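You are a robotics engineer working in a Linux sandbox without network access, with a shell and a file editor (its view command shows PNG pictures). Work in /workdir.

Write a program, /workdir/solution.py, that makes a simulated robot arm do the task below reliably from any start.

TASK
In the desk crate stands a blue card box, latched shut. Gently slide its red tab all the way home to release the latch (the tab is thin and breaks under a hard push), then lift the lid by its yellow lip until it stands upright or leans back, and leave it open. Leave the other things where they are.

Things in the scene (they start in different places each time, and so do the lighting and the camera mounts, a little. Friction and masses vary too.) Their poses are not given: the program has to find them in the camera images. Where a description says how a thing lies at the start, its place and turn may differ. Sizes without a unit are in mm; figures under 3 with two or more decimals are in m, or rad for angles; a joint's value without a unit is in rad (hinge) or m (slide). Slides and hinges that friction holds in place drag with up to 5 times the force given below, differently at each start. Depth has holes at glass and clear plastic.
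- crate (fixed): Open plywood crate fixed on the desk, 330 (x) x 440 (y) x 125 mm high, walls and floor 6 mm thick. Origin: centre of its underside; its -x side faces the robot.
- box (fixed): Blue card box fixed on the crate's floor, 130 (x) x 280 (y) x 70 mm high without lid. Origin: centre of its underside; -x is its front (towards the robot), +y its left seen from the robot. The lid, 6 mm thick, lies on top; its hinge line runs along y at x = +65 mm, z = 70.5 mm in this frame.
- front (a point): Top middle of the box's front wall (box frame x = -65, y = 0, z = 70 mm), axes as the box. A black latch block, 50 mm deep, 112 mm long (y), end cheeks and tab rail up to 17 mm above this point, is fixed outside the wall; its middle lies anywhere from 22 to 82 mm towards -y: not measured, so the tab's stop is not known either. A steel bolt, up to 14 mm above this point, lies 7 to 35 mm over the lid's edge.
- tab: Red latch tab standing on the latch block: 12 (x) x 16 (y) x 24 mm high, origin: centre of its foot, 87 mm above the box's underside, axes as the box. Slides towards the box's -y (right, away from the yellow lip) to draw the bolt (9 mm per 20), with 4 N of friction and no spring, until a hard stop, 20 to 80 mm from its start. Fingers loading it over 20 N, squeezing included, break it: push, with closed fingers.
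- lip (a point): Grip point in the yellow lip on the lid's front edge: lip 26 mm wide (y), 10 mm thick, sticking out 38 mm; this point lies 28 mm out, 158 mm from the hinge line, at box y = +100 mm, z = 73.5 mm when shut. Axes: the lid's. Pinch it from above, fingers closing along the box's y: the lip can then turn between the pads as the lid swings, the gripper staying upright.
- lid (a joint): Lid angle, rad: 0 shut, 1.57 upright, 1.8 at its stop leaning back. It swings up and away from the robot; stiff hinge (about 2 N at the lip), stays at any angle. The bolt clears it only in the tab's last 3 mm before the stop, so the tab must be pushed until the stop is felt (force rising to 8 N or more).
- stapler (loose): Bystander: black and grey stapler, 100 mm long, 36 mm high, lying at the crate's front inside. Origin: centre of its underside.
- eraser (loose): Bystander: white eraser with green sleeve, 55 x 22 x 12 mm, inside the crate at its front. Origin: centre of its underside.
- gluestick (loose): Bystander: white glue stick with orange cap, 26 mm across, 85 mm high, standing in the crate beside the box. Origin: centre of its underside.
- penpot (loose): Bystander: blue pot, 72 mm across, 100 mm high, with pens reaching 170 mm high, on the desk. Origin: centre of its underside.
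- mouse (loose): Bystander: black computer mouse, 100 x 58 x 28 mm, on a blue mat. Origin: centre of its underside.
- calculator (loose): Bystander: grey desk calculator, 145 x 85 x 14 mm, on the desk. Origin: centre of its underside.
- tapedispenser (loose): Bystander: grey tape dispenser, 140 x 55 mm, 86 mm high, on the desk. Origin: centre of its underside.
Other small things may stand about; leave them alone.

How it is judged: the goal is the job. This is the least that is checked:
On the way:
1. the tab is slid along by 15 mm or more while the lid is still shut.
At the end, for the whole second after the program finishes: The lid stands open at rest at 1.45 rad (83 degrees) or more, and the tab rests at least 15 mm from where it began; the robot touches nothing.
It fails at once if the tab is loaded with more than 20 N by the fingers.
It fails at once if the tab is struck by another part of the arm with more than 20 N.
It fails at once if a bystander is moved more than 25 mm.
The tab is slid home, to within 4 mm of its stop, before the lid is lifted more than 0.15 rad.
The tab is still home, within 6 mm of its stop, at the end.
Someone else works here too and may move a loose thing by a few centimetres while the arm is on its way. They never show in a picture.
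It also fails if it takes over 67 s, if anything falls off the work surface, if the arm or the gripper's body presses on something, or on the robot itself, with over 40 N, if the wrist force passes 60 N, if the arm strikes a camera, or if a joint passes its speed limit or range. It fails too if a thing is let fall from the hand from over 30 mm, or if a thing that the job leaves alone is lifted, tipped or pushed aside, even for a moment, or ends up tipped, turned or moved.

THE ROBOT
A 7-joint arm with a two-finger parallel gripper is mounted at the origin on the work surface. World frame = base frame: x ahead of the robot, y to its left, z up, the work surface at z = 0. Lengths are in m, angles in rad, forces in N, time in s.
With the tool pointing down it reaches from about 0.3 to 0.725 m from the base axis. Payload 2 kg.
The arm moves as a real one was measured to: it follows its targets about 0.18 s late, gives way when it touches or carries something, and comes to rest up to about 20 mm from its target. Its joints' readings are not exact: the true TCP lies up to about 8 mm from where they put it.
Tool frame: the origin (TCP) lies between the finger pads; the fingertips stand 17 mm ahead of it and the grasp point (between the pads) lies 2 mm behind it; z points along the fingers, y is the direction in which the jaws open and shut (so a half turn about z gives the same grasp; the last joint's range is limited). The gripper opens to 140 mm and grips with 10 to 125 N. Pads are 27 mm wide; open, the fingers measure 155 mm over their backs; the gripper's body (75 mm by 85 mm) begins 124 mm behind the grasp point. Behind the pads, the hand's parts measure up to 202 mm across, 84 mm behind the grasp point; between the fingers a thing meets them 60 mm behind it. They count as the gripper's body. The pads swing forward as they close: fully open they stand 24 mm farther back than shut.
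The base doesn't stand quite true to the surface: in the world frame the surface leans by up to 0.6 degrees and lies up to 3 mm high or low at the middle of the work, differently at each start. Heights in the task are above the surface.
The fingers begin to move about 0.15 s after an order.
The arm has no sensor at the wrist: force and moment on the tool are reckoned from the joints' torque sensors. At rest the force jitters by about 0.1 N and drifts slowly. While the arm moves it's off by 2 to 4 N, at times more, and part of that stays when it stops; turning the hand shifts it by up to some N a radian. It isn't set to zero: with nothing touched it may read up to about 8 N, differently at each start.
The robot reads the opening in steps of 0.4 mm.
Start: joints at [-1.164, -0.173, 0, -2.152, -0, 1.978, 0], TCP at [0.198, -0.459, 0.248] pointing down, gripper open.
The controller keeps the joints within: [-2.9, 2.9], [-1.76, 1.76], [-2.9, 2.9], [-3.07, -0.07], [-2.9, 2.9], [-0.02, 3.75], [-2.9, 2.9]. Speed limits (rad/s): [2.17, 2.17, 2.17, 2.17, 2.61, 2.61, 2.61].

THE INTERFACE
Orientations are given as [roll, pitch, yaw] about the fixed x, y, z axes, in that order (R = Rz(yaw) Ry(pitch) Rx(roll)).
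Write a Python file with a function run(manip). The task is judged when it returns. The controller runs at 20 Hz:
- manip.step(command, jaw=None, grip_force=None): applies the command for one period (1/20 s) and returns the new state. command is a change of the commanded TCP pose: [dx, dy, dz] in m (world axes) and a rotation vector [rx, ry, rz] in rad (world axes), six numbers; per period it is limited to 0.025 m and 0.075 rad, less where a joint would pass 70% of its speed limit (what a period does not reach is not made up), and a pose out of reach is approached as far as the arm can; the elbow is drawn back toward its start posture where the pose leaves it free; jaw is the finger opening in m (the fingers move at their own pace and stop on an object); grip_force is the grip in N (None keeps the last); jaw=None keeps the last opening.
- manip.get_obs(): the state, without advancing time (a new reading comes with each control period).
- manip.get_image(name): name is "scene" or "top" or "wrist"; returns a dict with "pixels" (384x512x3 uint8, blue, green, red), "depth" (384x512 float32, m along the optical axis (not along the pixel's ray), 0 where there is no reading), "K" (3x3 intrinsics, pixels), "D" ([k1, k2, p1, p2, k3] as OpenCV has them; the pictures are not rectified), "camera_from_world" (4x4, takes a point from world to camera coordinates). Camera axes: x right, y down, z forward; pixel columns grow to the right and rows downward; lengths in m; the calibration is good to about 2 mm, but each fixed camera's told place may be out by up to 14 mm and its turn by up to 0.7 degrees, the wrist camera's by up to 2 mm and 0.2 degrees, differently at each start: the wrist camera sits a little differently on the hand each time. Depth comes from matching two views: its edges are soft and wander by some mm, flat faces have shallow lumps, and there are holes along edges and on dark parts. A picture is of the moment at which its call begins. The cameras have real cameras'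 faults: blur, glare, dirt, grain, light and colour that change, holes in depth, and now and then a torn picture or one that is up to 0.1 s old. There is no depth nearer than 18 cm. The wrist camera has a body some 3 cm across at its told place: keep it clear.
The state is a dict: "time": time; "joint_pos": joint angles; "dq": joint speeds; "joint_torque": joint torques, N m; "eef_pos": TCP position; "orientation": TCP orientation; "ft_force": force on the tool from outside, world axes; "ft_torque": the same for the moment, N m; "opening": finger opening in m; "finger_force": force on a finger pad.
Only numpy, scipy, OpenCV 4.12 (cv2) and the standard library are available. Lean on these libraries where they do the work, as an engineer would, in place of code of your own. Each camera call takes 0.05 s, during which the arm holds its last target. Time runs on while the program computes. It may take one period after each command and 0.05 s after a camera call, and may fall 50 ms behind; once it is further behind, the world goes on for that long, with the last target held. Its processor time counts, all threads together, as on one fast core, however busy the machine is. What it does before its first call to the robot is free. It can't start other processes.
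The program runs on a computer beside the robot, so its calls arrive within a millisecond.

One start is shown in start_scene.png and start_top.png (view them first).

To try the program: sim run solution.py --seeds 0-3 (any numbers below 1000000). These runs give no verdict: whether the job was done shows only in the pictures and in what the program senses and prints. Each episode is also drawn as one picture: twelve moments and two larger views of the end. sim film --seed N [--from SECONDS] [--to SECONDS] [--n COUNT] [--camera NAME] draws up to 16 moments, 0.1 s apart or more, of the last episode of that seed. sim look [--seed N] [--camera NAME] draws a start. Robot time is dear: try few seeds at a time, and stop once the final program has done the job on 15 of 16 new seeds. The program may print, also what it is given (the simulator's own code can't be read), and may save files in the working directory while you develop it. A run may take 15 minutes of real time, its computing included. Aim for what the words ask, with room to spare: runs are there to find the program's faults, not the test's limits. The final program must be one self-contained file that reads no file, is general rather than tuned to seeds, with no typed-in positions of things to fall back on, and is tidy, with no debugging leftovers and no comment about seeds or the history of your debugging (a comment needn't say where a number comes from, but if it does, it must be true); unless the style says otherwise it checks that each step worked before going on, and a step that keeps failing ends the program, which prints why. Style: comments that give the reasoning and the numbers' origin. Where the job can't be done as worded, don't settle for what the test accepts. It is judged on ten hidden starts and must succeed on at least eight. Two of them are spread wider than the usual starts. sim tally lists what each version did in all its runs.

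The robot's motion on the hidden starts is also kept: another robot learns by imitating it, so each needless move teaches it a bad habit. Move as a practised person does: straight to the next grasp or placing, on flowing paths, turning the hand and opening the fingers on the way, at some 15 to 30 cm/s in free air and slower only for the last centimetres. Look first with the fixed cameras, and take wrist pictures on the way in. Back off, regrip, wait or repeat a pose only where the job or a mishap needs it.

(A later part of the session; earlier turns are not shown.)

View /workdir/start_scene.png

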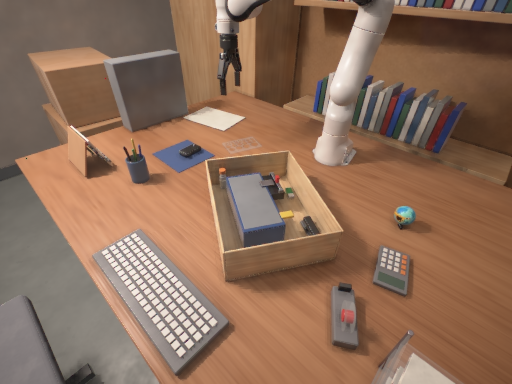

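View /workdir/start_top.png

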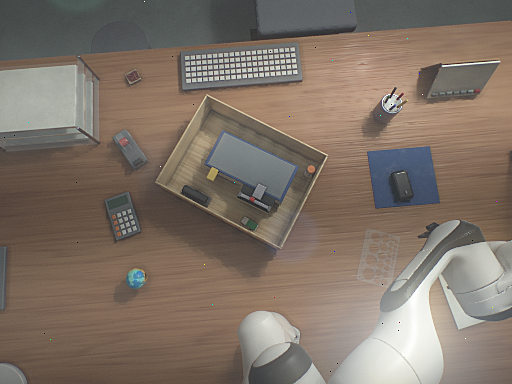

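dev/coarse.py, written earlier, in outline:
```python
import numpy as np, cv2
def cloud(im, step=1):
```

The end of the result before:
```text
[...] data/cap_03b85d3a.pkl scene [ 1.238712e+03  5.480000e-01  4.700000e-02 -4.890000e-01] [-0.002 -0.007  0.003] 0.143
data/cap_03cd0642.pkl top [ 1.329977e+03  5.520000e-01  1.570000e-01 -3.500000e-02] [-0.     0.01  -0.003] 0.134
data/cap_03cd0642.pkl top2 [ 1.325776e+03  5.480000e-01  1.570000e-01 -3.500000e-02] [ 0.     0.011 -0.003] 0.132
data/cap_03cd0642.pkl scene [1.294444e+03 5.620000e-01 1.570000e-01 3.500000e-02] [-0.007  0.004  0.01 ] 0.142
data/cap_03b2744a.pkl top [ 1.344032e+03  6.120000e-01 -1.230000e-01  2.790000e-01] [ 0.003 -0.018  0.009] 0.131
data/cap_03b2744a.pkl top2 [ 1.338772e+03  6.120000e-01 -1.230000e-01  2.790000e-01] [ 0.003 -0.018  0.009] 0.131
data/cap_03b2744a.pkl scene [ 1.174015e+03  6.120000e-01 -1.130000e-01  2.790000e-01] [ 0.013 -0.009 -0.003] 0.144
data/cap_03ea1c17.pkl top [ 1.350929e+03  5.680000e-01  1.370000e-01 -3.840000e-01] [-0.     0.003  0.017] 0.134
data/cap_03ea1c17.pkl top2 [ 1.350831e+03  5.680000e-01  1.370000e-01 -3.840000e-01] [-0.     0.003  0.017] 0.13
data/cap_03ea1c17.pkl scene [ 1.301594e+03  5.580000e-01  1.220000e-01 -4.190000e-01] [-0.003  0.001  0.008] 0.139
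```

```bash
cd /workdir; (sed '/^if __name__/,$d' dev/coarse.py; cat <<'E'
import pickle
from scipy.spatial.transform import Rotation as R
def run(manip):
    o=manip.get_obs(); log=[]; ims=[]
    top=manip.get_image('top')
    (s,bx,by,yaw),c=coarse(top)
    Rb=R.from_euler('z',yaw); B=lambda x,y,z: np.array([bx,by,.006])+Rb.apply([x,y,z])
    st={'p':o['eef_pos'].copy(),'R':R.from_euler('xyz',o['orientation'])}
    def step(p,Rr,jaw=None):
        o=manip.step(np.r_[p-st['p'],(Rr*st['R'].inv()).as_rotvec()],jaw=jaw,grip_force=20)
        st['p']=p;st['R']=Rr;log.append(dict(o,cmd=p.copy(),cmdR=Rr.as_rotvec()));return o
    def snap():
        ims.append((manip.get_obs(),manip.get_image('wrist')))
    def move(p,Rr,T,jaw=None,lin=False,snaps=()):
        p0,R0=st['p'],st['R'];n=int(T*20)
        for i in range(1,n+1):
            s=i/n
            if not lin: s=s*s*(3-2*s)
            step(p0+(p-p0)*s,R.from_rotvec((Rr*R0.inv()).as_rotvec()*s)*R0,jaw)
            if i in snaps: snap()
    Rt=R.from_euler('xyz',[np.pi,0,yaw])
    move(B(-.1,-.0,.21),Rt,2.6,0.0,snaps=(30,36,42,48))
    move(st['p'],Rt,.6); snap()
    move(B(-.1,0,.165),Rt,.6); move(st['p'],Rt,.6); snap()
    move(B(-.1,-.07,.165),Rt,2.8,lin=True); move(st['p'],Rt,.6); snap()
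    move(B(-.093,.1,.165),Rt,1.2,.06); move(st['p'],Rt,.6); snap()
    tag='%08x'%(int(np.abs(top['camera_from_world']).sum()*1e7)&0xffffffff)
    pickle.dump(dict(top=top,log=log,ims=ims,box=(bx,by,yaw)),open('data/ex_%s.pkl'%tag,'wb'));print(tag)
E
) > dev/ex1.py; sim run dev/ex1.py --seeds 2-2;sim run dev/ex1.py --seeds 21-21
```

```bash
cd /workdir; python3 -c "import matplotlib; print(matplotlib.__version__)"; cat > dev/v2.py <<'E'
import pickle,sys,numpy as np,cv2
sys.path.insert(0,'dev')
from coarse import cloud
from scipy.spatial.transform import Rotation as R
np.set_printoptions(precision=1,suppress=True,linewidth=200)
d=pickle.load(open(sys.argv[1],'rb'))
Rb=R.from_euler('z',d['box'][2]).inv()
for l in d['log'][::2]:
    print('%.2f'%l['time'],Rb.apply(l['cmd'])*1e3,Rb.apply(l['eef_pos']-l['cmd'])*1e3,np.degrees(Rb.apply((R.from_euler('xyz',l['orientation'])*R.from_rotvec(l['cmdR']).inv()).as_rotvec())),'F',Rb.apply(l['ft_force']),'%.1f %.1f'%(l['opening']*1e3,l['finger_force']))
r=[]
for o,im in d['ims']:
    P,ok=cloud(im)
    h=cv2.applyColorMap(np.clip((P[...,2]-.05)/.08*255,0,255).astype('u1'),cv2.COLORMAP_TURBO);h[~ok]=0
    r.append(cv2.vconcat([im['pixels'],h]))
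cv2.imwrite('/tmp/z.png',cv2.vconcat([cv2.hconcat(r[:4]),cv2.hconcat(r[4:8])]))
E
python3 dev/v2.py data/ex_03d2b92a.pkl
```

View /tmp/z.png

```text
seed 2: ran (11.46 s, 0.11 s of it while the program computed)
  peaks (forces smoothed over 0.04 s; joint_speed as a share of its limit): {'wrist_N': 1.55, 'joint_speed': 0.23}
  printed:
    03d2b92a
seed 2 drawn, picture: /workdir/pics/film_8_2.png
1 run
seed 21: ran (11.47 s, 0.12 s of it while the program computed)
  peaks (forces smoothed over 0.04 s; joint_speed as a share of its limit): {'wrist_N': 2.14, 'joint_speed': 0.29}
  printed:
    03ea1c17
seed 21 drawn, picture: /workdir/pics/film_9_21.png
1 run
```

```text
0.21 [ 379.  -325.4  245.7] [ 0.  -0.6  0. ] [ 0.  0. -0.] F [-0.1 -0.7 -4.4] 140.2 0.0
0.31 [ 378.9 -320.8  245.5] [ 0.2 -5.1  0.3] [ 0.   0.  -0.4] F [-0.  -0.5 -4.5] 140.2 0.0
0.41 [ 378.5 -312.2  245. ] [  0.5 -13.7   0.8] [ 0.  0. -1.] F [ 0.1 -0.8 -4.3] 117.9 0.0
0.51 [ 378.1 -299.7  244.3] [  1.7 -24.6   0.9] [ 0.   0.1 -1.8] F [-0.3 -2.1 -3.8] 92.6 0.0
0.61 [ 377.5 -283.8  243.4] [  3.7 -34.5  -0.3] [ 0.2  0.3 -2.4] F [ 2.4 -1.1 -6.1] 67.7 0.0
0.71 [ 376.8 -264.8  242.3] [  5.8 -42.3  -1.5] [ 0.3  0.7 -2.7] F [ 1.  -1.9 -3.6] 42.8 0.0
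0.81 [ 376.  -243.   241.1] [  7.5 -48.4  -1.7] [ 0.3  1.  -2.8] F [ 0.2 -2.3 -4.3] 17.6 0.0
0.91 [ 375.1 -219.   239.8] [  9.1 -52.7  -1. ] [ 0.3  1.1 -2.9] F [ 2.4 -1.6 -6.2] 0.0 0.0
1.01 [ 374.1 -192.9  238.3] [ 10.4 -55.8   0.2] [ 0.3  1.1 -2.9] F [ 1.  -2.3 -4.1] 0.0 0.0
1.11 [ 373.1 -165.2  236.8] [ 11.4 -58.    1.5] [ 0.3  1.1 -2.9] F [-0.2 -3.5 -3.3] 0.0 0.0
1.21 [ 372.  -136.3  235.1] [ 12.1 -59.5   2.3] [ 0.3  1.  -3. ] F [-0.3 -0.3 -4.3] 0.0 0.0
1.31 [ 370.9 -106.4  233.5] [ 12.7 -60.3   2.9] [ 0.3  0.9 -3.1] F [-0.8 -1.4 -3.8] 0.0 0.0
1.41 [369.8 -76.  231.7] [ 13.1 -60.3   3.1] [ 0.2  0.8 -3.2] F [ 1.  -1.6 -5.5] 0.0 0.0
1.51 [368.6 -45.4 230. ] [ 13.3 -59.7   3.2] [ 0.1  0.7 -3.2] F [ 0.6 -1.7 -5.4] 0.0 0.0
1.61 [367.5 -15.  228.3] [ 13.1 -58.6   3.2] [-0.   0.6 -3.2] F [ 2.3 -0.6 -5.4] 0.0 0.0
1.76 [366.4  14.9 226.6] [ 11.4 -41.8   2.5] [-0.2  0.4 -2.1] F [ 1.1  0.8 -5.8] 0.0 0.0
1.86 [365.3  43.8 225. ] [  9.8 -46.4   2.9] [-0.4  0.3 -2.5] F [ 1.2  1.  -4.5] 0.0 0.0
1.96 [364.3  71.5 223.5] [  8.5 -51.3   3.4] [-0.3  0.3 -2.8] F [ 0.  -1.6 -4.1] 0.0 0.0
2.11 [363.3  97.6 222. ] [  5.3 -38.7   2.6] [-0.3  0.4 -1.8] F [-0.2 -0.5 -5.1] 0.0 0.0
2.21 [362.4 121.7 220.7] [  2.  -41.4   2.4] [-0.6  0.5 -2.1] F [-0.4  1.4 -5. ] 0.0 0.0
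2.31 [361.6 143.4 219.4] [ -1.6 -44.5   2.4] [-0.7  0.5 -2.2] F [-1.1 -0.5 -3.7] 0.0 0.0
2.46 [360.9 162.4 218.4] [ -5.3 -34.7   1.7] [-1.   0.2 -1.2] F [-0.1 -1.1 -6.7] 0.0 0.0
2.56 [360.3 178.3 217.5] [ -6.5 -34.8   1.8] [-1.1  0.  -1.2] F [ 0.2  0.5 -4.2] 0.0 0.0
2.66 [359.8 190.8 216.8] [ -6.6 -33.5   1.9] [-1.  -0.1 -1. ] F [-1.2 -1.7 -2.9] 0.0 0.0
2.81 [359.5 199.5 216.3] [ -6.8 -21.8   1.3] [-0.7 -0.1 -0.3] F [ 0.6 -0.4 -4.3] 0.0 0.0
2.91 [359.3 204.  216. ] [ -7.2 -16.1   0.6] [-0.4  0.1  0. ] F [-0.1 -0.6 -6.2] 0.0 0.0
3.01 [359.3 204.6 216. ] [-7.4 -9.5 -0.2] [-0.2  0.3  0.4] F [ 0.  -1.2 -4.9] 0.0 0.0
3.11 [359.3 204.6 216. ] [-7.7 -4.7 -1. ] [-0.2  0.4  0.7] F [ 1.2 -0.6 -4.1] 0.0 0.0
3.21 [359.3 204.6 216. ] [-7.7 -3.  -1.4] [-0.2  0.5  0.8] F [ 1.1 -0.7 -3.9] 0.0 0.0
3.31 [359.3 204.6 216. ] [-7.5 -3.1 -1.3] [-0.2  0.5  0.8] F [ 1.6 -1.2 -3. ] 0.0 0.0
3.41 [359.3 204.6 216. ] [-7.3 -3.6 -1. ] [-0.1  0.5  0.8] F [ 2.4  0.3 -3.5] 0.0 0.0
3.51 [359.3 204.6 216. ] [-7.2 -3.9 -0.8] [-0.1  0.5  0.8] F [ 2.6 -1.2 -3.4] 0.0 0.0
3.66 [359.3 204.6 215.1] [-7.2 -3.8  0.3] [-0.1  0.5  0.8] F [ 2.5 -1.1 -3.1] 0.0 0.0
3.76 [359.3 204.6 209. ] [-7.2 -3.5  6.4] [-0.1  0.6  0.8] F [ 1.4 -1.5 -2.6] 0.0 0.0
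3.86 [359.3 204.6 199.1] [-6.4 -2.9 15.5] [-0.1  0.5  0.8] F [ 0.6 -0.6 -2.1] 0.0 0.0
3.96 [359.3 204.6 187.9] [-4.4 -1.6 23.6] [0.  0.4 0.8] F [-0.4 -1.2 -3.1] 0.0 0.0
4.06 [359.3 204.6 178. ] [-2.8 -0.5 25.6] [0.1 0.3 0.8] F [ 1.7 -0.1 -3.5] 0.0 0.0
4.16 [359.3 204.6 171.9] [-2.3 -0.3 20.7] [0.1 0.4 0.8] F [ 0.  -1.8 -4.7] 0.0 0.0
4.26 [359.3 204.6 171. ] [-2.7 -0.5 10.7] [0.  0.6 0.8] F [ 2.4 -0.6 -5.3] 0.0 0.0
4.36 [359.3 204.6 171. ] [-3.4 -0.8  3.5] [-0.   0.9  0.8] F [ 1.5  0.5 -4. ] 0.0 0.0
4.46 [359.3 204.6 171. ] [-3.7 -0.8  1. ] [-0.1  1.   0.8] F [ 1.4  2.3 -2.7] 0.0 0.0
4.56 [359.3 204.6 171. ] [-3.6 -0.8  1. ] [-0.1  1.   0.8] F [ 1.3  2.3 -1.4] 0.0 0.0
4.66 [359.3 204.6 171. ] [-3.5 -0.7  1.4] [-0.   1.   0.8] F [ 1.3  1.5 -2.5] 0.0 0.0
4.76 [359.3 204.6 171. ] [-3.5 -0.6  1.7] [-0.   1.   0.8] F [ 1.7  1.5 -3.1] 0.0 0.0
4.91 [359.3 203.3 171. ] [-3.5  0.7  2.2] [-0.   0.9  0.8] F [ 2.4  1.4 -3.2] 0.0 0.0
5.01 [359.3 200.8 171. ] [-3.4  3.1  2.4] [-0.   0.9  0.8] F [ 1.9  1.9 -3.9] 0.0 0.0
5.11 [359.3 198.3 171. ] [-2.9  4.5  2.6] [-0.   0.9  0.8] F [ 1.9  0.7 -4. ] 0.0 0.0
5.21 [359.3 195.8 171. ] [-2.3  5.   2.4] [-0.   0.9  0.8] F [-0.5 -1.  -3. ] 0.0 0.0
5.31 [359.3 193.3 171. ] [-1.8  5.   2. ] [-0.1  1.   0.6] F [-0.2  0.3 -4.2] 0.0 0.0
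5.41 [359.3 190.8 171. ] [-1.4  5.   1.5] [-0.1  1.1  0.5] F [-1.2 -0.  -2.4] 0.0 0.0
5.51 [359.3 188.3 171. ] [-1.1  5.2  0.9] [-0.1  1.1  0.4] F [-0.8 -0.9 -4.4] 0.0 0.0
5.61 [359.3 185.8 171. ] [-0.9  5.5  0.4] [-0.2  1.2  0.3] F [-0.1  0.  -4.7] 0.0 0.0
5.71 [359.3 183.3 171. ] [-0.6  5.8 -0.1] [-0.2  1.3  0.2] F [ 1.1 -1.3 -3.2] 0.0 0.0
5.81 [359.3 180.8 171. ] [-0.2  6.  -0.6] [-0.2  1.3  0.1] F [-0.2 -0.7 -3. ] 0.0 0.0
5.91 [359.3 178.3 171. ] [ 0.1  6.2 -1. ] [-0.3  1.4 -0.1] F [-1.4  0.8 -3.7] 0.0 0.0
6.01 [359.3 175.8 171. ] [ 0.3  6.3 -1.2] [-0.3  1.4 -0.2] F [-0.5  1.3 -4.1] 0.0 0.0
6.11 [359.3 173.3 171. ] [ 0.5  6.4 -1.2] [-0.3  1.4 -0.3] F [ 0.2  1.5 -4.8] 0.0 0.0
6.21 [359.3 170.8 171. ] [ 0.6  6.4 -1.2] [-0.4  1.3 -0.5] F [ 0.9 -0.3 -4.3] 0.0 0.0
6.31 [359.3 168.3 171. ] [ 0.6  6.4 -1.1] [-0.4  1.3 -0.6] F [ 3.6 -1.7 -5.5] 0.0 0.0
6.41 [359.3 165.8 171. ] [ 0.7  6.4 -1.1] [-0.4  1.2 -0.8] F [ 0.5  0.1 -4.9] 0.0 0.0
6.51 [359.3 163.3 171. ] [ 0.7  6.4 -1. ] [-0.4  1.2 -0.9] F [-1.  -2.6 -4.8] 0.0 0.0
6.61 [359.3 160.8 171. ] [ 0.8  6.5 -1. ] [-0.5  1.2 -1. ] F [-1.6  0.2 -5.3] 0.0 0.0
6.71 [359.3 158.3 171. ] [ 0.9  6.5 -1. ] [-0.5  1.2 -1. ] F [ 1.6 -0.3 -6.1] 0.0 0.0
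6.81 [359.3 155.8 171. ] [ 1.   6.4 -1. ] [-0.4  1.2 -1.1] F [ 2.1  0.2 -4.1] 0.0 0.0
6.91 [359.3 153.3 171. ] [ 1.1  6.4 -1. ] [-0.4  1.1 -1.1] F [-0.6  0.4 -5.5] 0.0 0.0
7.01 [359.3 150.8 171. ] [ 1.2  6.3 -1. ] [-0.4  1.1 -1.1] F [ 0.5 -1.2 -2.8] 0.0 0.0
7.11 [359.3 148.3 171. ] [ 1.2  6.4 -1. ] [-0.4  1.1 -1.1] F [-0.7 -1.3 -4.5] 0.0 0.0
7.21 [359.3 145.8 171. ] [ 1.3  6.5 -1.1] [-0.4  1.1 -1.1] F [-2.6 -0.5 -3.2] 0.0 0.0
7.31 [359.3 143.3 171. ] [ 1.3  6.6 -1.1] [-0.4  1.1 -1.1] F [-0.5 -0.9 -4.1] 0.0 0.0
7.41 [359.3 140.8 171. ] [ 1.3  6.8 -1.1] [-0.4  1.1 -1. ] F [-0.1  1.  -3.8] 0.0 0.0
7.51 [359.3 138.3 171. ] [ 1.4  7.  -1.1] [-0.4  1.  -1. ] F [-1.  -0.4 -5.6] 0.0 0.0
7.61 [359.3 135.8 171. ] [ 1.4  7.2 -1.1] [-0.4  1.  -1. ] F [ 0.3 -0.7 -4.3] 0.0 0.0
7.71 [359.3 134.6 171. ] [ 1.3  6.3 -1.1] [-0.3  1.  -1. ] F [ 0.9 -0.8 -6.6] 0.0 0.0
7.81 [359.3 134.6 171. ] [ 1.3  4.3 -1.1] [-0.3  1.  -1. ] F [-0.9 -0.1 -6.4] 0.0 0.0
7.91 [359.3 134.6 171. ] [ 1.2  3.3 -1. ] [-0.3  1.  -1. ] F [ 0.5 -0.9 -5.6] 0.0 0.0
8.01 [359.3 134.6 171. ] [ 1.   3.1 -0.9] [-0.3  1.  -1. ] F [ 1.  -0.8 -4.6] 0.0 0.0
8.11 [359.3 134.6 171. ] [ 1.   3.  -0.9] [-0.3  1.  -1. ] F [ 0.7 -0.5 -4.3] 0.0 0.0
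8.21 [359.3 134.6 171. ] [ 1.   3.  -0.9] [-0.3  1.  -1. ] F [ 0.6 -0.4 -4.5] 0.0 0.0
8.36 [359.4 135.4 171. ] [ 1.   2.1 -0.9] [-0.3  0.9 -1. ] F [ 0.3 -0.6 -4.6] 0.0 0.0
8.46 [359.6 141.9 171. ] [ 0.7 -4.4 -0.9] [-0.3  0.9 -1. ] F [ 0.7 -0.4 -4.6] 0.0 0.0
8.56 [360.1 153.6 171. ] [ -0.  -15.5  -0.9] [-0.3  0.9 -0.9] F [-0.3 -2.  -5.4] 22.3 0.0
8.66 [360.8 169.5 171. ] [ -1.8 -28.2  -0.9] [-0.3  0.9 -0.4] F [ 0.8 -1.2 -4.5] 47.2 0.0
8.76 [361.5 188.3 171. ] [ -4.  -39.5  -0.5] [-0.5  0.6  0.4] F [ 0.5 -3.1 -6.2] 60.0 0.0
8.86 [362.4 209.  171. ] [ -6.2 -46.9   0.5] [-0.6  0.2  0.7] F [ 0.2 -1.3 -4.8] 60.0 0.0
8.96 [363.3 230.2 171. ] [ -7.8 -49.9   1.8] [-0.7 -0.2  0.9] F [-1.  -0.8 -5.3] 60.0 0.0
9.06 [364.1 250.8 171. ] [ -8.6 -50.    2.9] [-0.8 -0.5  1. ] F [ 0.2  0.3 -4. ] 60.0 0.0
9.16 [364.9 269.6 171. ] [ -8.7 -47.9   3.3] [-0.8 -0.6  1. ] F [ 0.9 -2.  -4.5] 60.0 0.0
9.26 [365.5 285.5 171. ] [ -8.4 -43.7   3. ] [-0.9 -0.6  1.1] F [ 0.5 -0.8 -5.9] 60.0 0.0
9.36 [366.  297.2 171. ] [ -7.9 -36.9   2.4] [-0.9 -0.5  1.1] F [-0.3  1.  -2.9] 60.0 0.0
9.46 [366.3 303.7 171. ] [ -7.2 -27.4   1.5] [-0.8 -0.4  1.1] F [ 0.6 -0.5 -3. ] 60.0 0.0
9.56 [366.3 304.6 171. ] [ -6.3 -16.1   0.4] [-0.7 -0.2  1.1] F [-1.  -1.1 -3.2] 60.0 0.0
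9.66 [366.3 304.6 171. ] [-5.3 -9.1 -0.7] [-0.6  0.   1.1] F [ 1.7 -0.2 -3.5] 60.0 0.0
9.76 [366.3 304.6 171. ] [-4.4 -6.5 -1.6] [-0.6  0.1  1.1] F [-0.3  0.1 -4.2] 60.0 0.0
9.86 [366.3 304.6 171. ] [-4.  -5.9 -1.9] [-0.6  0.2  1.1] F [-0.4 -0.2 -5. ] 60.0 0.0
9.96 [366.3 304.6 171. ] [-3.8 -5.8 -1.7] [-0.6  0.2  1.1] F [-0.5 -1.2 -5.9] 60.0 0.0
10.06 [366.3 304.6 171. ] [-3.9 -5.7 -1.6] [-0.5  0.2  1. ] F [-0.4 -1.  -5.3] 60.0 0.0
Traceback (most recent call last):
  File "<string>", line 1, in <module>
    import matplotlib; print(matplotlib.__version__)
    ^^^^^^^^^^^^^^^^^
ModuleNotFoundError: No module named 'matplotlib'
```

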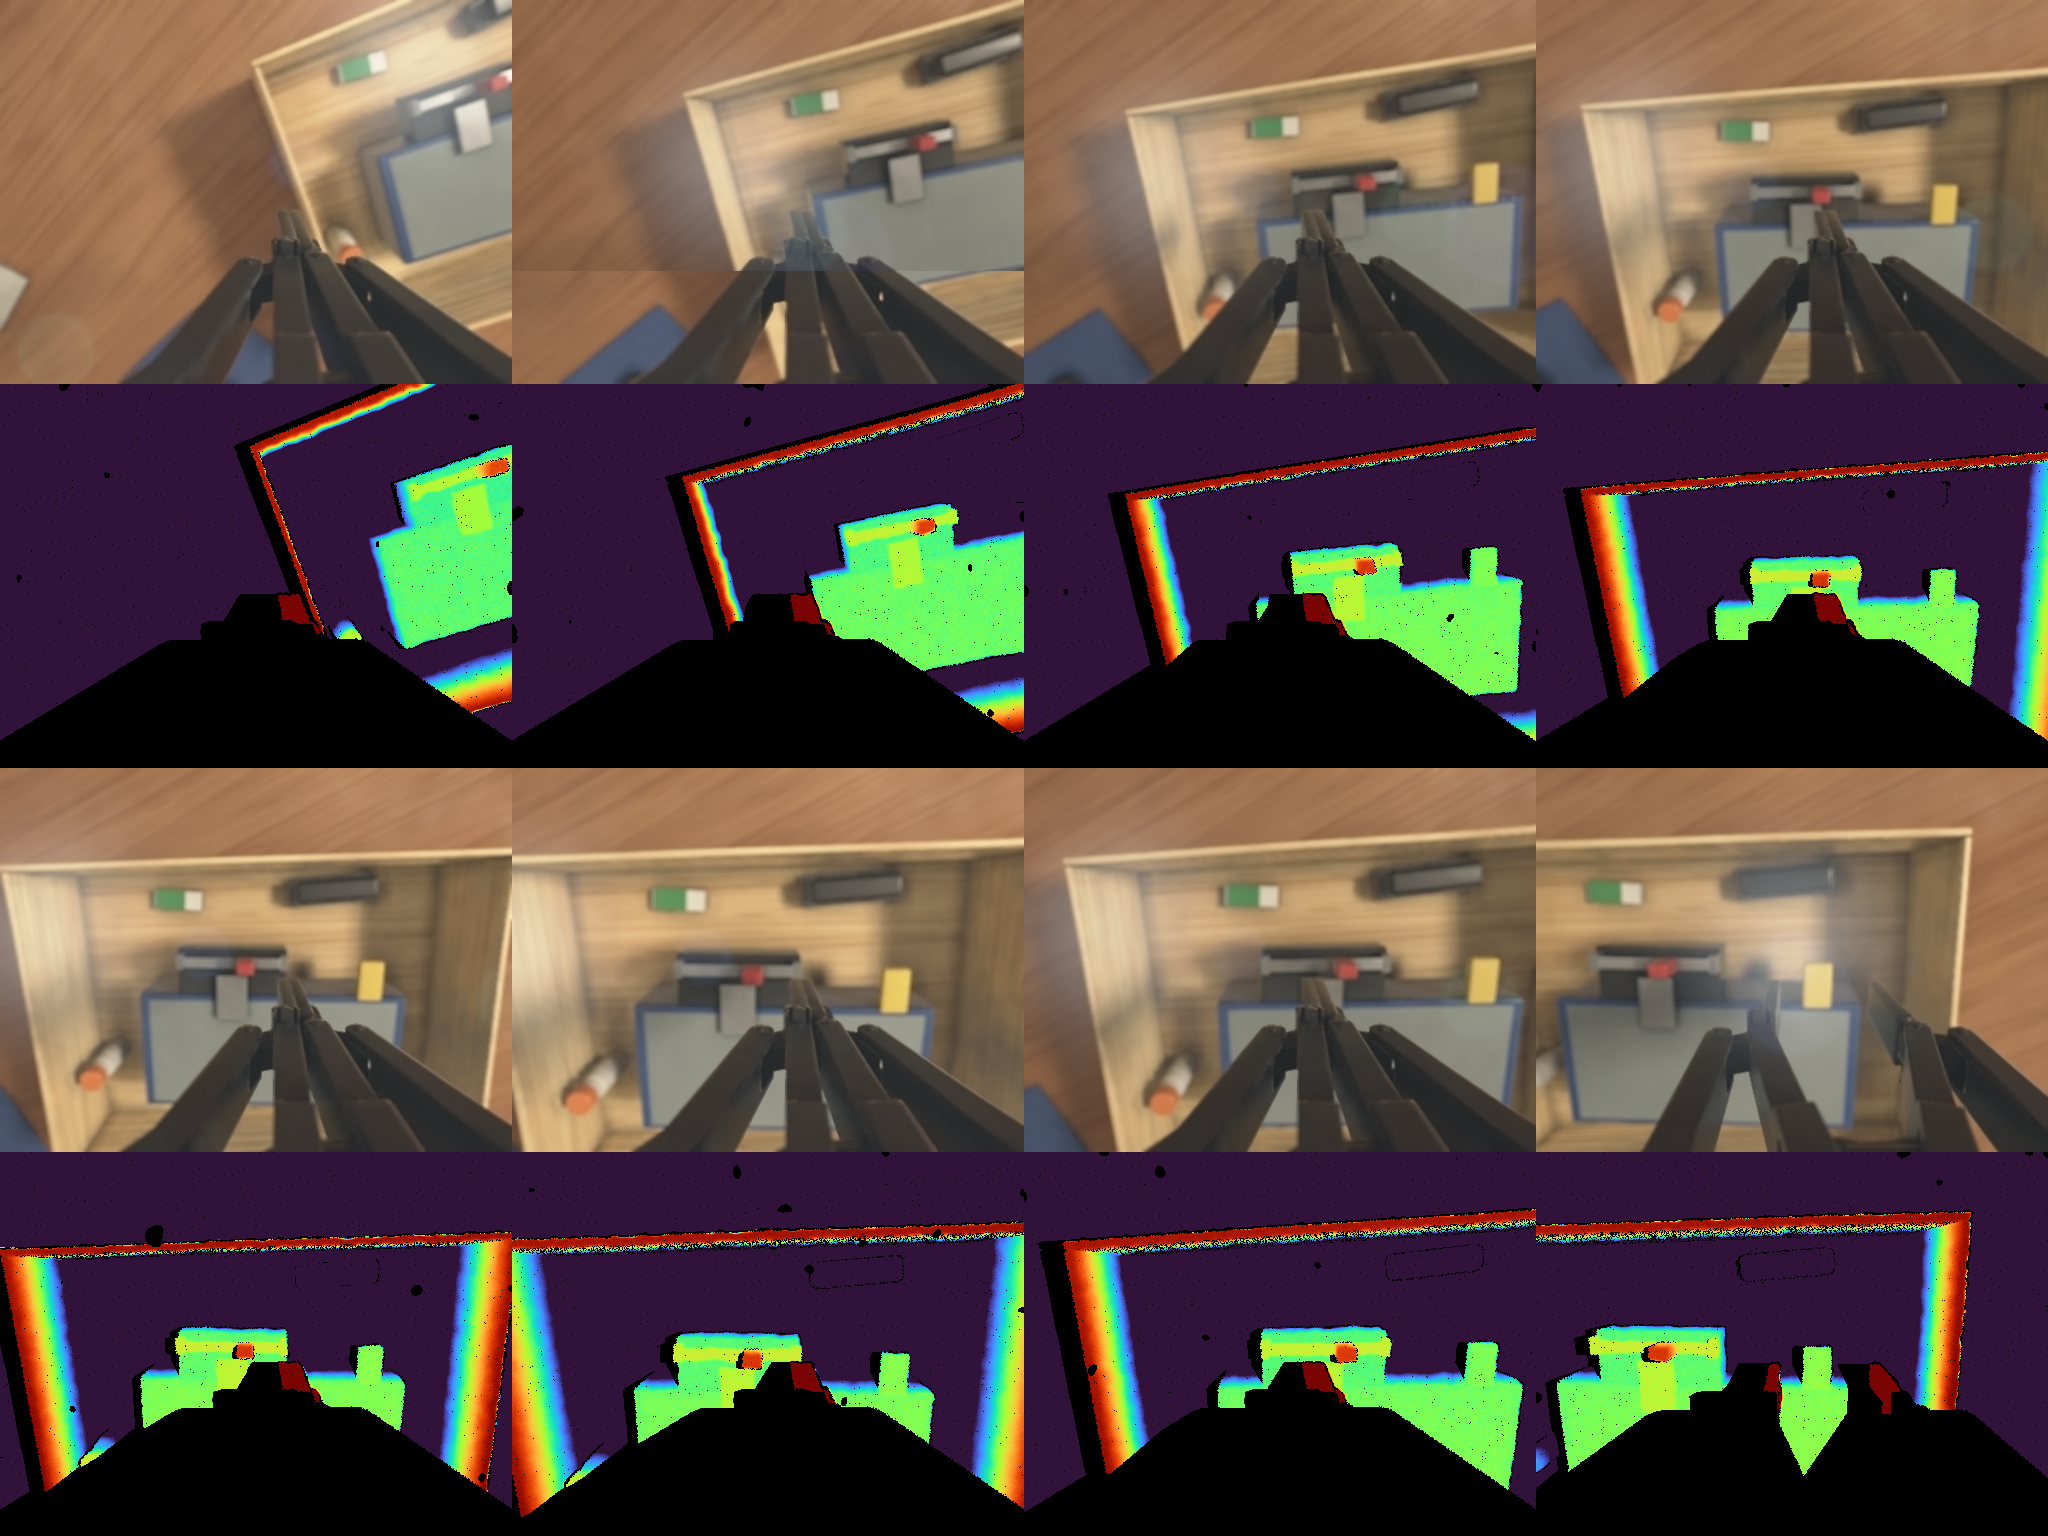

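```bash
cd /workdir; cat > dev/v3.py <<'E'
import pickle,sys,numpy as np,cv2
sys.path.insert(0,'dev')
from coarse import cloud
from scipy.spatial.transform import Rotation as R
rows=[]
for f in sys.argv[1:]:
  d=pickle.load(open(f,'rb'))
  bx,by,yaw=d['box'];Rb=R.from_euler('z',yaw).as_matrix()
  for k in (3,5):
    o,im=d['ims'][k]
    P,ok=cloud(im);Q=(P[ok]-[bx,by,0])@Rb;C=im['pixels'][ok]
    S=3000;H=np.zeros((int(.14*S),int(.34*S),3),'u1');I=H.copy()
    col=cv2.applyColorMap(np.clip((Q[:,2]-.06)/.065*255,0,255).astype('u1'),cv2.COLORMAP_TURBO)[:,0]
    for i in np.argsort(Q[:,2]):
        if Q[i,2]<.05: continue
        p=(int((Q[i,1]+.17)*S),int((Q[i,0]+.15)*S))
        cv2.circle(H,p,2,col[i].tolist(),-1);cv2.circle(I,p,2,C[i].tolist(),-1)
    for A in (H,I):
        for y in np.arange(-.16,.17,.02): cv2.putText(A,'%d'%round(y*1e3),(int((y+.17)*S),12),0,.4,(255,255,255));cv2.line(A,(int((y+.17)*S),0),(int((y+.17)*S),25),(255,255,255))
        for x in np.arange(-.14,0,.02): cv2.putText(A,'%d'%round(x*1e3),(0,int((x+.15)*S)),0,.4,(255,255,255));cv2.line(A,(0,int((x+.15)*S)),(25,int((x+.15)*S)),(255,255,255))
    rows.append(cv2.hconcat([H,I]))
cv2.imwrite('/tmp/z.png',cv2.vconcat(rows))
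E
python3 dev/v3.py data/ex_*.pkl; python3 dev/v2.py data/ex_03ea1c17.pkl | awk 'NR%2==0' ; cp /tmp/z.png /tmp/z2.png; python3 dev/v3.py data/ex_*.pkl
```

View /tmp/z.png

View /tmp/z2.png

```text
0.33 [ 355.6 -344.9  245.5] [-0.2 -6.6  0.3] [ 0.   0.  -0.4] F [-3.8 -0.4 -0.5] 140.2 0.0
0.53 [ 356.3 -317.4  244.3] [  0.3 -31.5   0.4] [ 0.1  0.1 -1.9] F [-3.2 -1.7  0. ] 92.6 0.0
0.72 [ 357.6 -271.8  242.3] [  3.5 -54.   -2. ] [ 0.3  0.8 -2.5] F [-4.1 -0.1 -0.5] 42.8 0.0
0.93 [ 359.3 -212.1  239.8] [  7.9 -66.7  -0.8] [ 0.5  1.  -2.6] F [-2.3  2.8 -1.3] 0.0 0.0
1.12 [ 361.2 -142.   236.8] [ 11.6 -73.2   1.9] [ 0.4  0.7 -3.1] F [-2.9 -0.2  1.5] 0.0 0.0
1.32 [363.4 -65.3 233.5] [ 13.5 -75.5   3.1] [ 0.1  0.4 -3.4] F [-4.7  0.8 -0.5] 0.0 0.0
1.52 [365.6  14.2 230. ] [ 12.2 -74.3   3.5] [-0.1  0.1 -3.6] F [-1.6  1.7 -0.2] 0.0 0.0
1.77 [367.8  92.8 226.6] [  7.  -51.9   2.8] [-0.4 -0.1 -2.4] F [-1.1  3.4  0.1] 0.0 0.0
1.98 [369.8 166.6 223.5] [ -4.8 -68.2   1.6] [-0.9  0.2 -3.3] F [-3.4  0.7  0.5] 0.0 0.0
2.23 [371.7 232.  220.7] [-10.1 -59.7   3.6] [-1.4 -0.6 -2.6] F [-3.9  0.4  0.3] 0.0 0.0
2.48 [373.1 285.1 218.4] [-10.6 -44.    3.7] [-0.6 -0.7 -1.8] F [-2.7  3.1  0. ] 0.0 0.0
2.67 [374.2 322.1 216.8] [-10.4 -40.9   2.7] [-0.5 -0.3 -1.5] F [-3.8  1.   1.2] 0.0 0.0
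2.92 [374.6 339.3 216. ] [ -8.8 -20.4   1. ] [-0.4  0.1 -0.2] F [-2.3  0.8  0.5] 0.0 0.0
3.12 [374.7 340.1 216. ] [-7.9 -7.  -1. ] [-0.4  0.4  0.7] F [-3.5  1.2 -1. ] 0.0 0.0
3.33 [374.7 340.1 216. ] [-6.6 -4.8 -1.4] [-0.3  0.5  0.8] F [-2.1  0.4  0.8] 0.0 0.0
3.52 [374.7 340.1 216. ] [-5.9 -5.3 -0.8] [-0.2  0.5  0.8] F [-3.8  1.4  0. ] 0.0 0.0
3.77 [374.7 340.1 209. ] [-6.3 -5.   6.5] [-0.2  0.5  0.9] F [-4.8  1.3  0.2] 0.0 0.0
3.98 [374.7 340.1 187.9] [-4.7 -3.1 23.4] [-0.2  0.5  0.9] F [-3.6  1.   2.4] 0.0 0.0
4.17 [374.7 340.1 171.9] [-2.6 -1.1 20.6] [-0.   0.5  0.9] F [-3.7  1.1 -0.4] 0.0 0.0
4.38 [374.7 340.1 171. ] [-3.4 -1.2  2.8] [-0.2  1.   0.9] F [-2.   3.   0.6] 0.0 0.0
4.58 [374.7 340.1 171. ] [-3.5 -1.   0. ] [-0.2  1.2  0.9] F [-2.7  0.7  0.9] 0.0 0.0
4.78 [374.7 340.1 171. ] [-3.5 -0.7  0.4] [-0.2  1.1  0.9] F [-4.2  1.5 -0.3] 0.0 0.0
5.03 [374.7 336.3 171. ] [-3.4  3.   0.8] [-0.2  1.1  0.9] F [-3.8  1.9 -0.2] 0.0 0.0
5.22 [374.7 331.3 171. ] [-2.   6.   0.7] [-0.2  1.1  0.7] F [-3.7  1.2  1.7] 0.0 0.0
5.42 [374.7 326.3 171. ] [-0.9  6.8 -0.9] [-0.3  1.3  0.3] F [-4.2  0.3  0.7] 0.0 0.0
5.62 [374.7 321.3 171. ] [-0.3  7.7 -2.4] [-0.4  1.4 -0. ] F [-3.7  2.1 -0.3] 0.0 0.0
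5.83 [374.7 316.3 171. ] [-0.1  8.  -2.7] [-0.5  1.4 -0.3] F [-3.6  0.6 -0.8] 0.0 0.0
6.03 [374.7 311.3 171. ] [-0.1  8.  -2.4] [-0.6  1.4 -0.7] F [-3.2  1.   0.7] 0.0 0.0
6.22 [374.7 306.3 171. ] [-0.1  8.  -2.2] [-0.6  1.3 -0.9] F [-4.2 -0.  -1. ] 0.0 0.0
6.42 [374.7 301.3 171. ] [-0.   7.8 -2.2] [-0.6  1.3 -1. ] F [-4.2  0.5 -1.9] 0.0 0.0
6.62 [374.7 296.3 171. ] [ 0.1  7.7 -2.2] [-0.7  1.3 -1. ] F [-4.8  0.4 -1.2] 0.0 0.0
6.83 [374.7 291.3 171. ] [ 0.1  7.6 -2.2] [-0.7  1.3 -1. ] F [-4.1  1.1 -0.6] 0.0 0.0
7.03 [374.7 286.3 171. ] [ 0.2  7.5 -2.1] [-0.7  1.3 -1. ] F [-3.3  0.2  0.5] 0.0 0.0
7.22 [374.7 281.3 171. ] [ 0.2  7.3 -2.1] [-0.7  1.3 -1. ] F [-2.5  2.4 -0.1] 0.0 0.0
7.42 [374.7 276.3 171. ] [ 0.3  7.2 -2. ] [-0.7  1.3 -1. ] F [-1.3  1.1  0.7] 0.0 0.0
7.62 [374.7 271.3 171. ] [ 0.3  7.1 -2. ] [-0.7  1.2 -1. ] F [-2.9  0.9  0.9] 0.0 0.0
7.83 [374.7 270.1 171. ] [ 0.3  3.5 -1.9] [-0.7  1.2 -1. ] F [-2.4  2.9  0.2] 0.0 0.0
8.03 [374.7 270.1 171. ] [ 0.   1.9 -1.7] [-0.7  1.2 -1. ] F [-3.1  1.9 -1.2] 0.0 0.0
8.22 [374.7 270.1 171. ] [-0.4  2.2 -1.7] [-0.7  1.2 -0.9] F [-4.1  1.7 -1.2] 0.0 0.0
8.47 [375.  277.4 171. ] [-0.7 -5.  -1.7] [-0.7  1.2 -0.9] F [-3.8  0.6 -0.7] 0.0 0.0
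8.68 [376.1 305.  171. ] [ -3.3 -27.3  -1.2] [-0.5  0.9 -0.2] F [-3.6 -0.  -1.3] 47.2 0.0
8.88 [377.7 344.5 171. ] [ -8.3 -46.1   1.6] [-0.2  0.4  0.6] F [-4.4 -0.1 -1.3] 60.0 0.0
9.07 [379.5 386.3 171. ] [-10.7 -47.8   3.9] [ 0.2 -0.   0.7] F [-3.   2.   0.4] 60.0 0.0
9.28 [380.9 421.  171. ] [ -9.1 -38.7   2.4] [ 0.6 -0.3  0.8] F [-1.3  0.2  0.4] 60.0 0.0
9.47 [381.6 439.2 171. ] [ -5.2 -19.8  -0.8] [ 1.1 -0.6  0.9] F [-2.1  1.5  1.3] 60.0 0.0
9.68 [381.7 440.1 171. ] [-2.6 -1.  -3.8] [ 1.1 -0.4  1. ] F [-4.5  3.3  0. ] 60.0 0.0
9.88 [381.7 440.1 171. ] [-1.1  2.2 -4.3] [ 1.1 -0.3  1. ] F [-4.9  1.3 -2.6] 60.0 0.0
10.07 [381.7 440.1 171. ] [-0.3  1.9 -3.5] [ 1.  -0.3  0.9] F [-3.9  2.9 -1.3] 60.0 0.0
```

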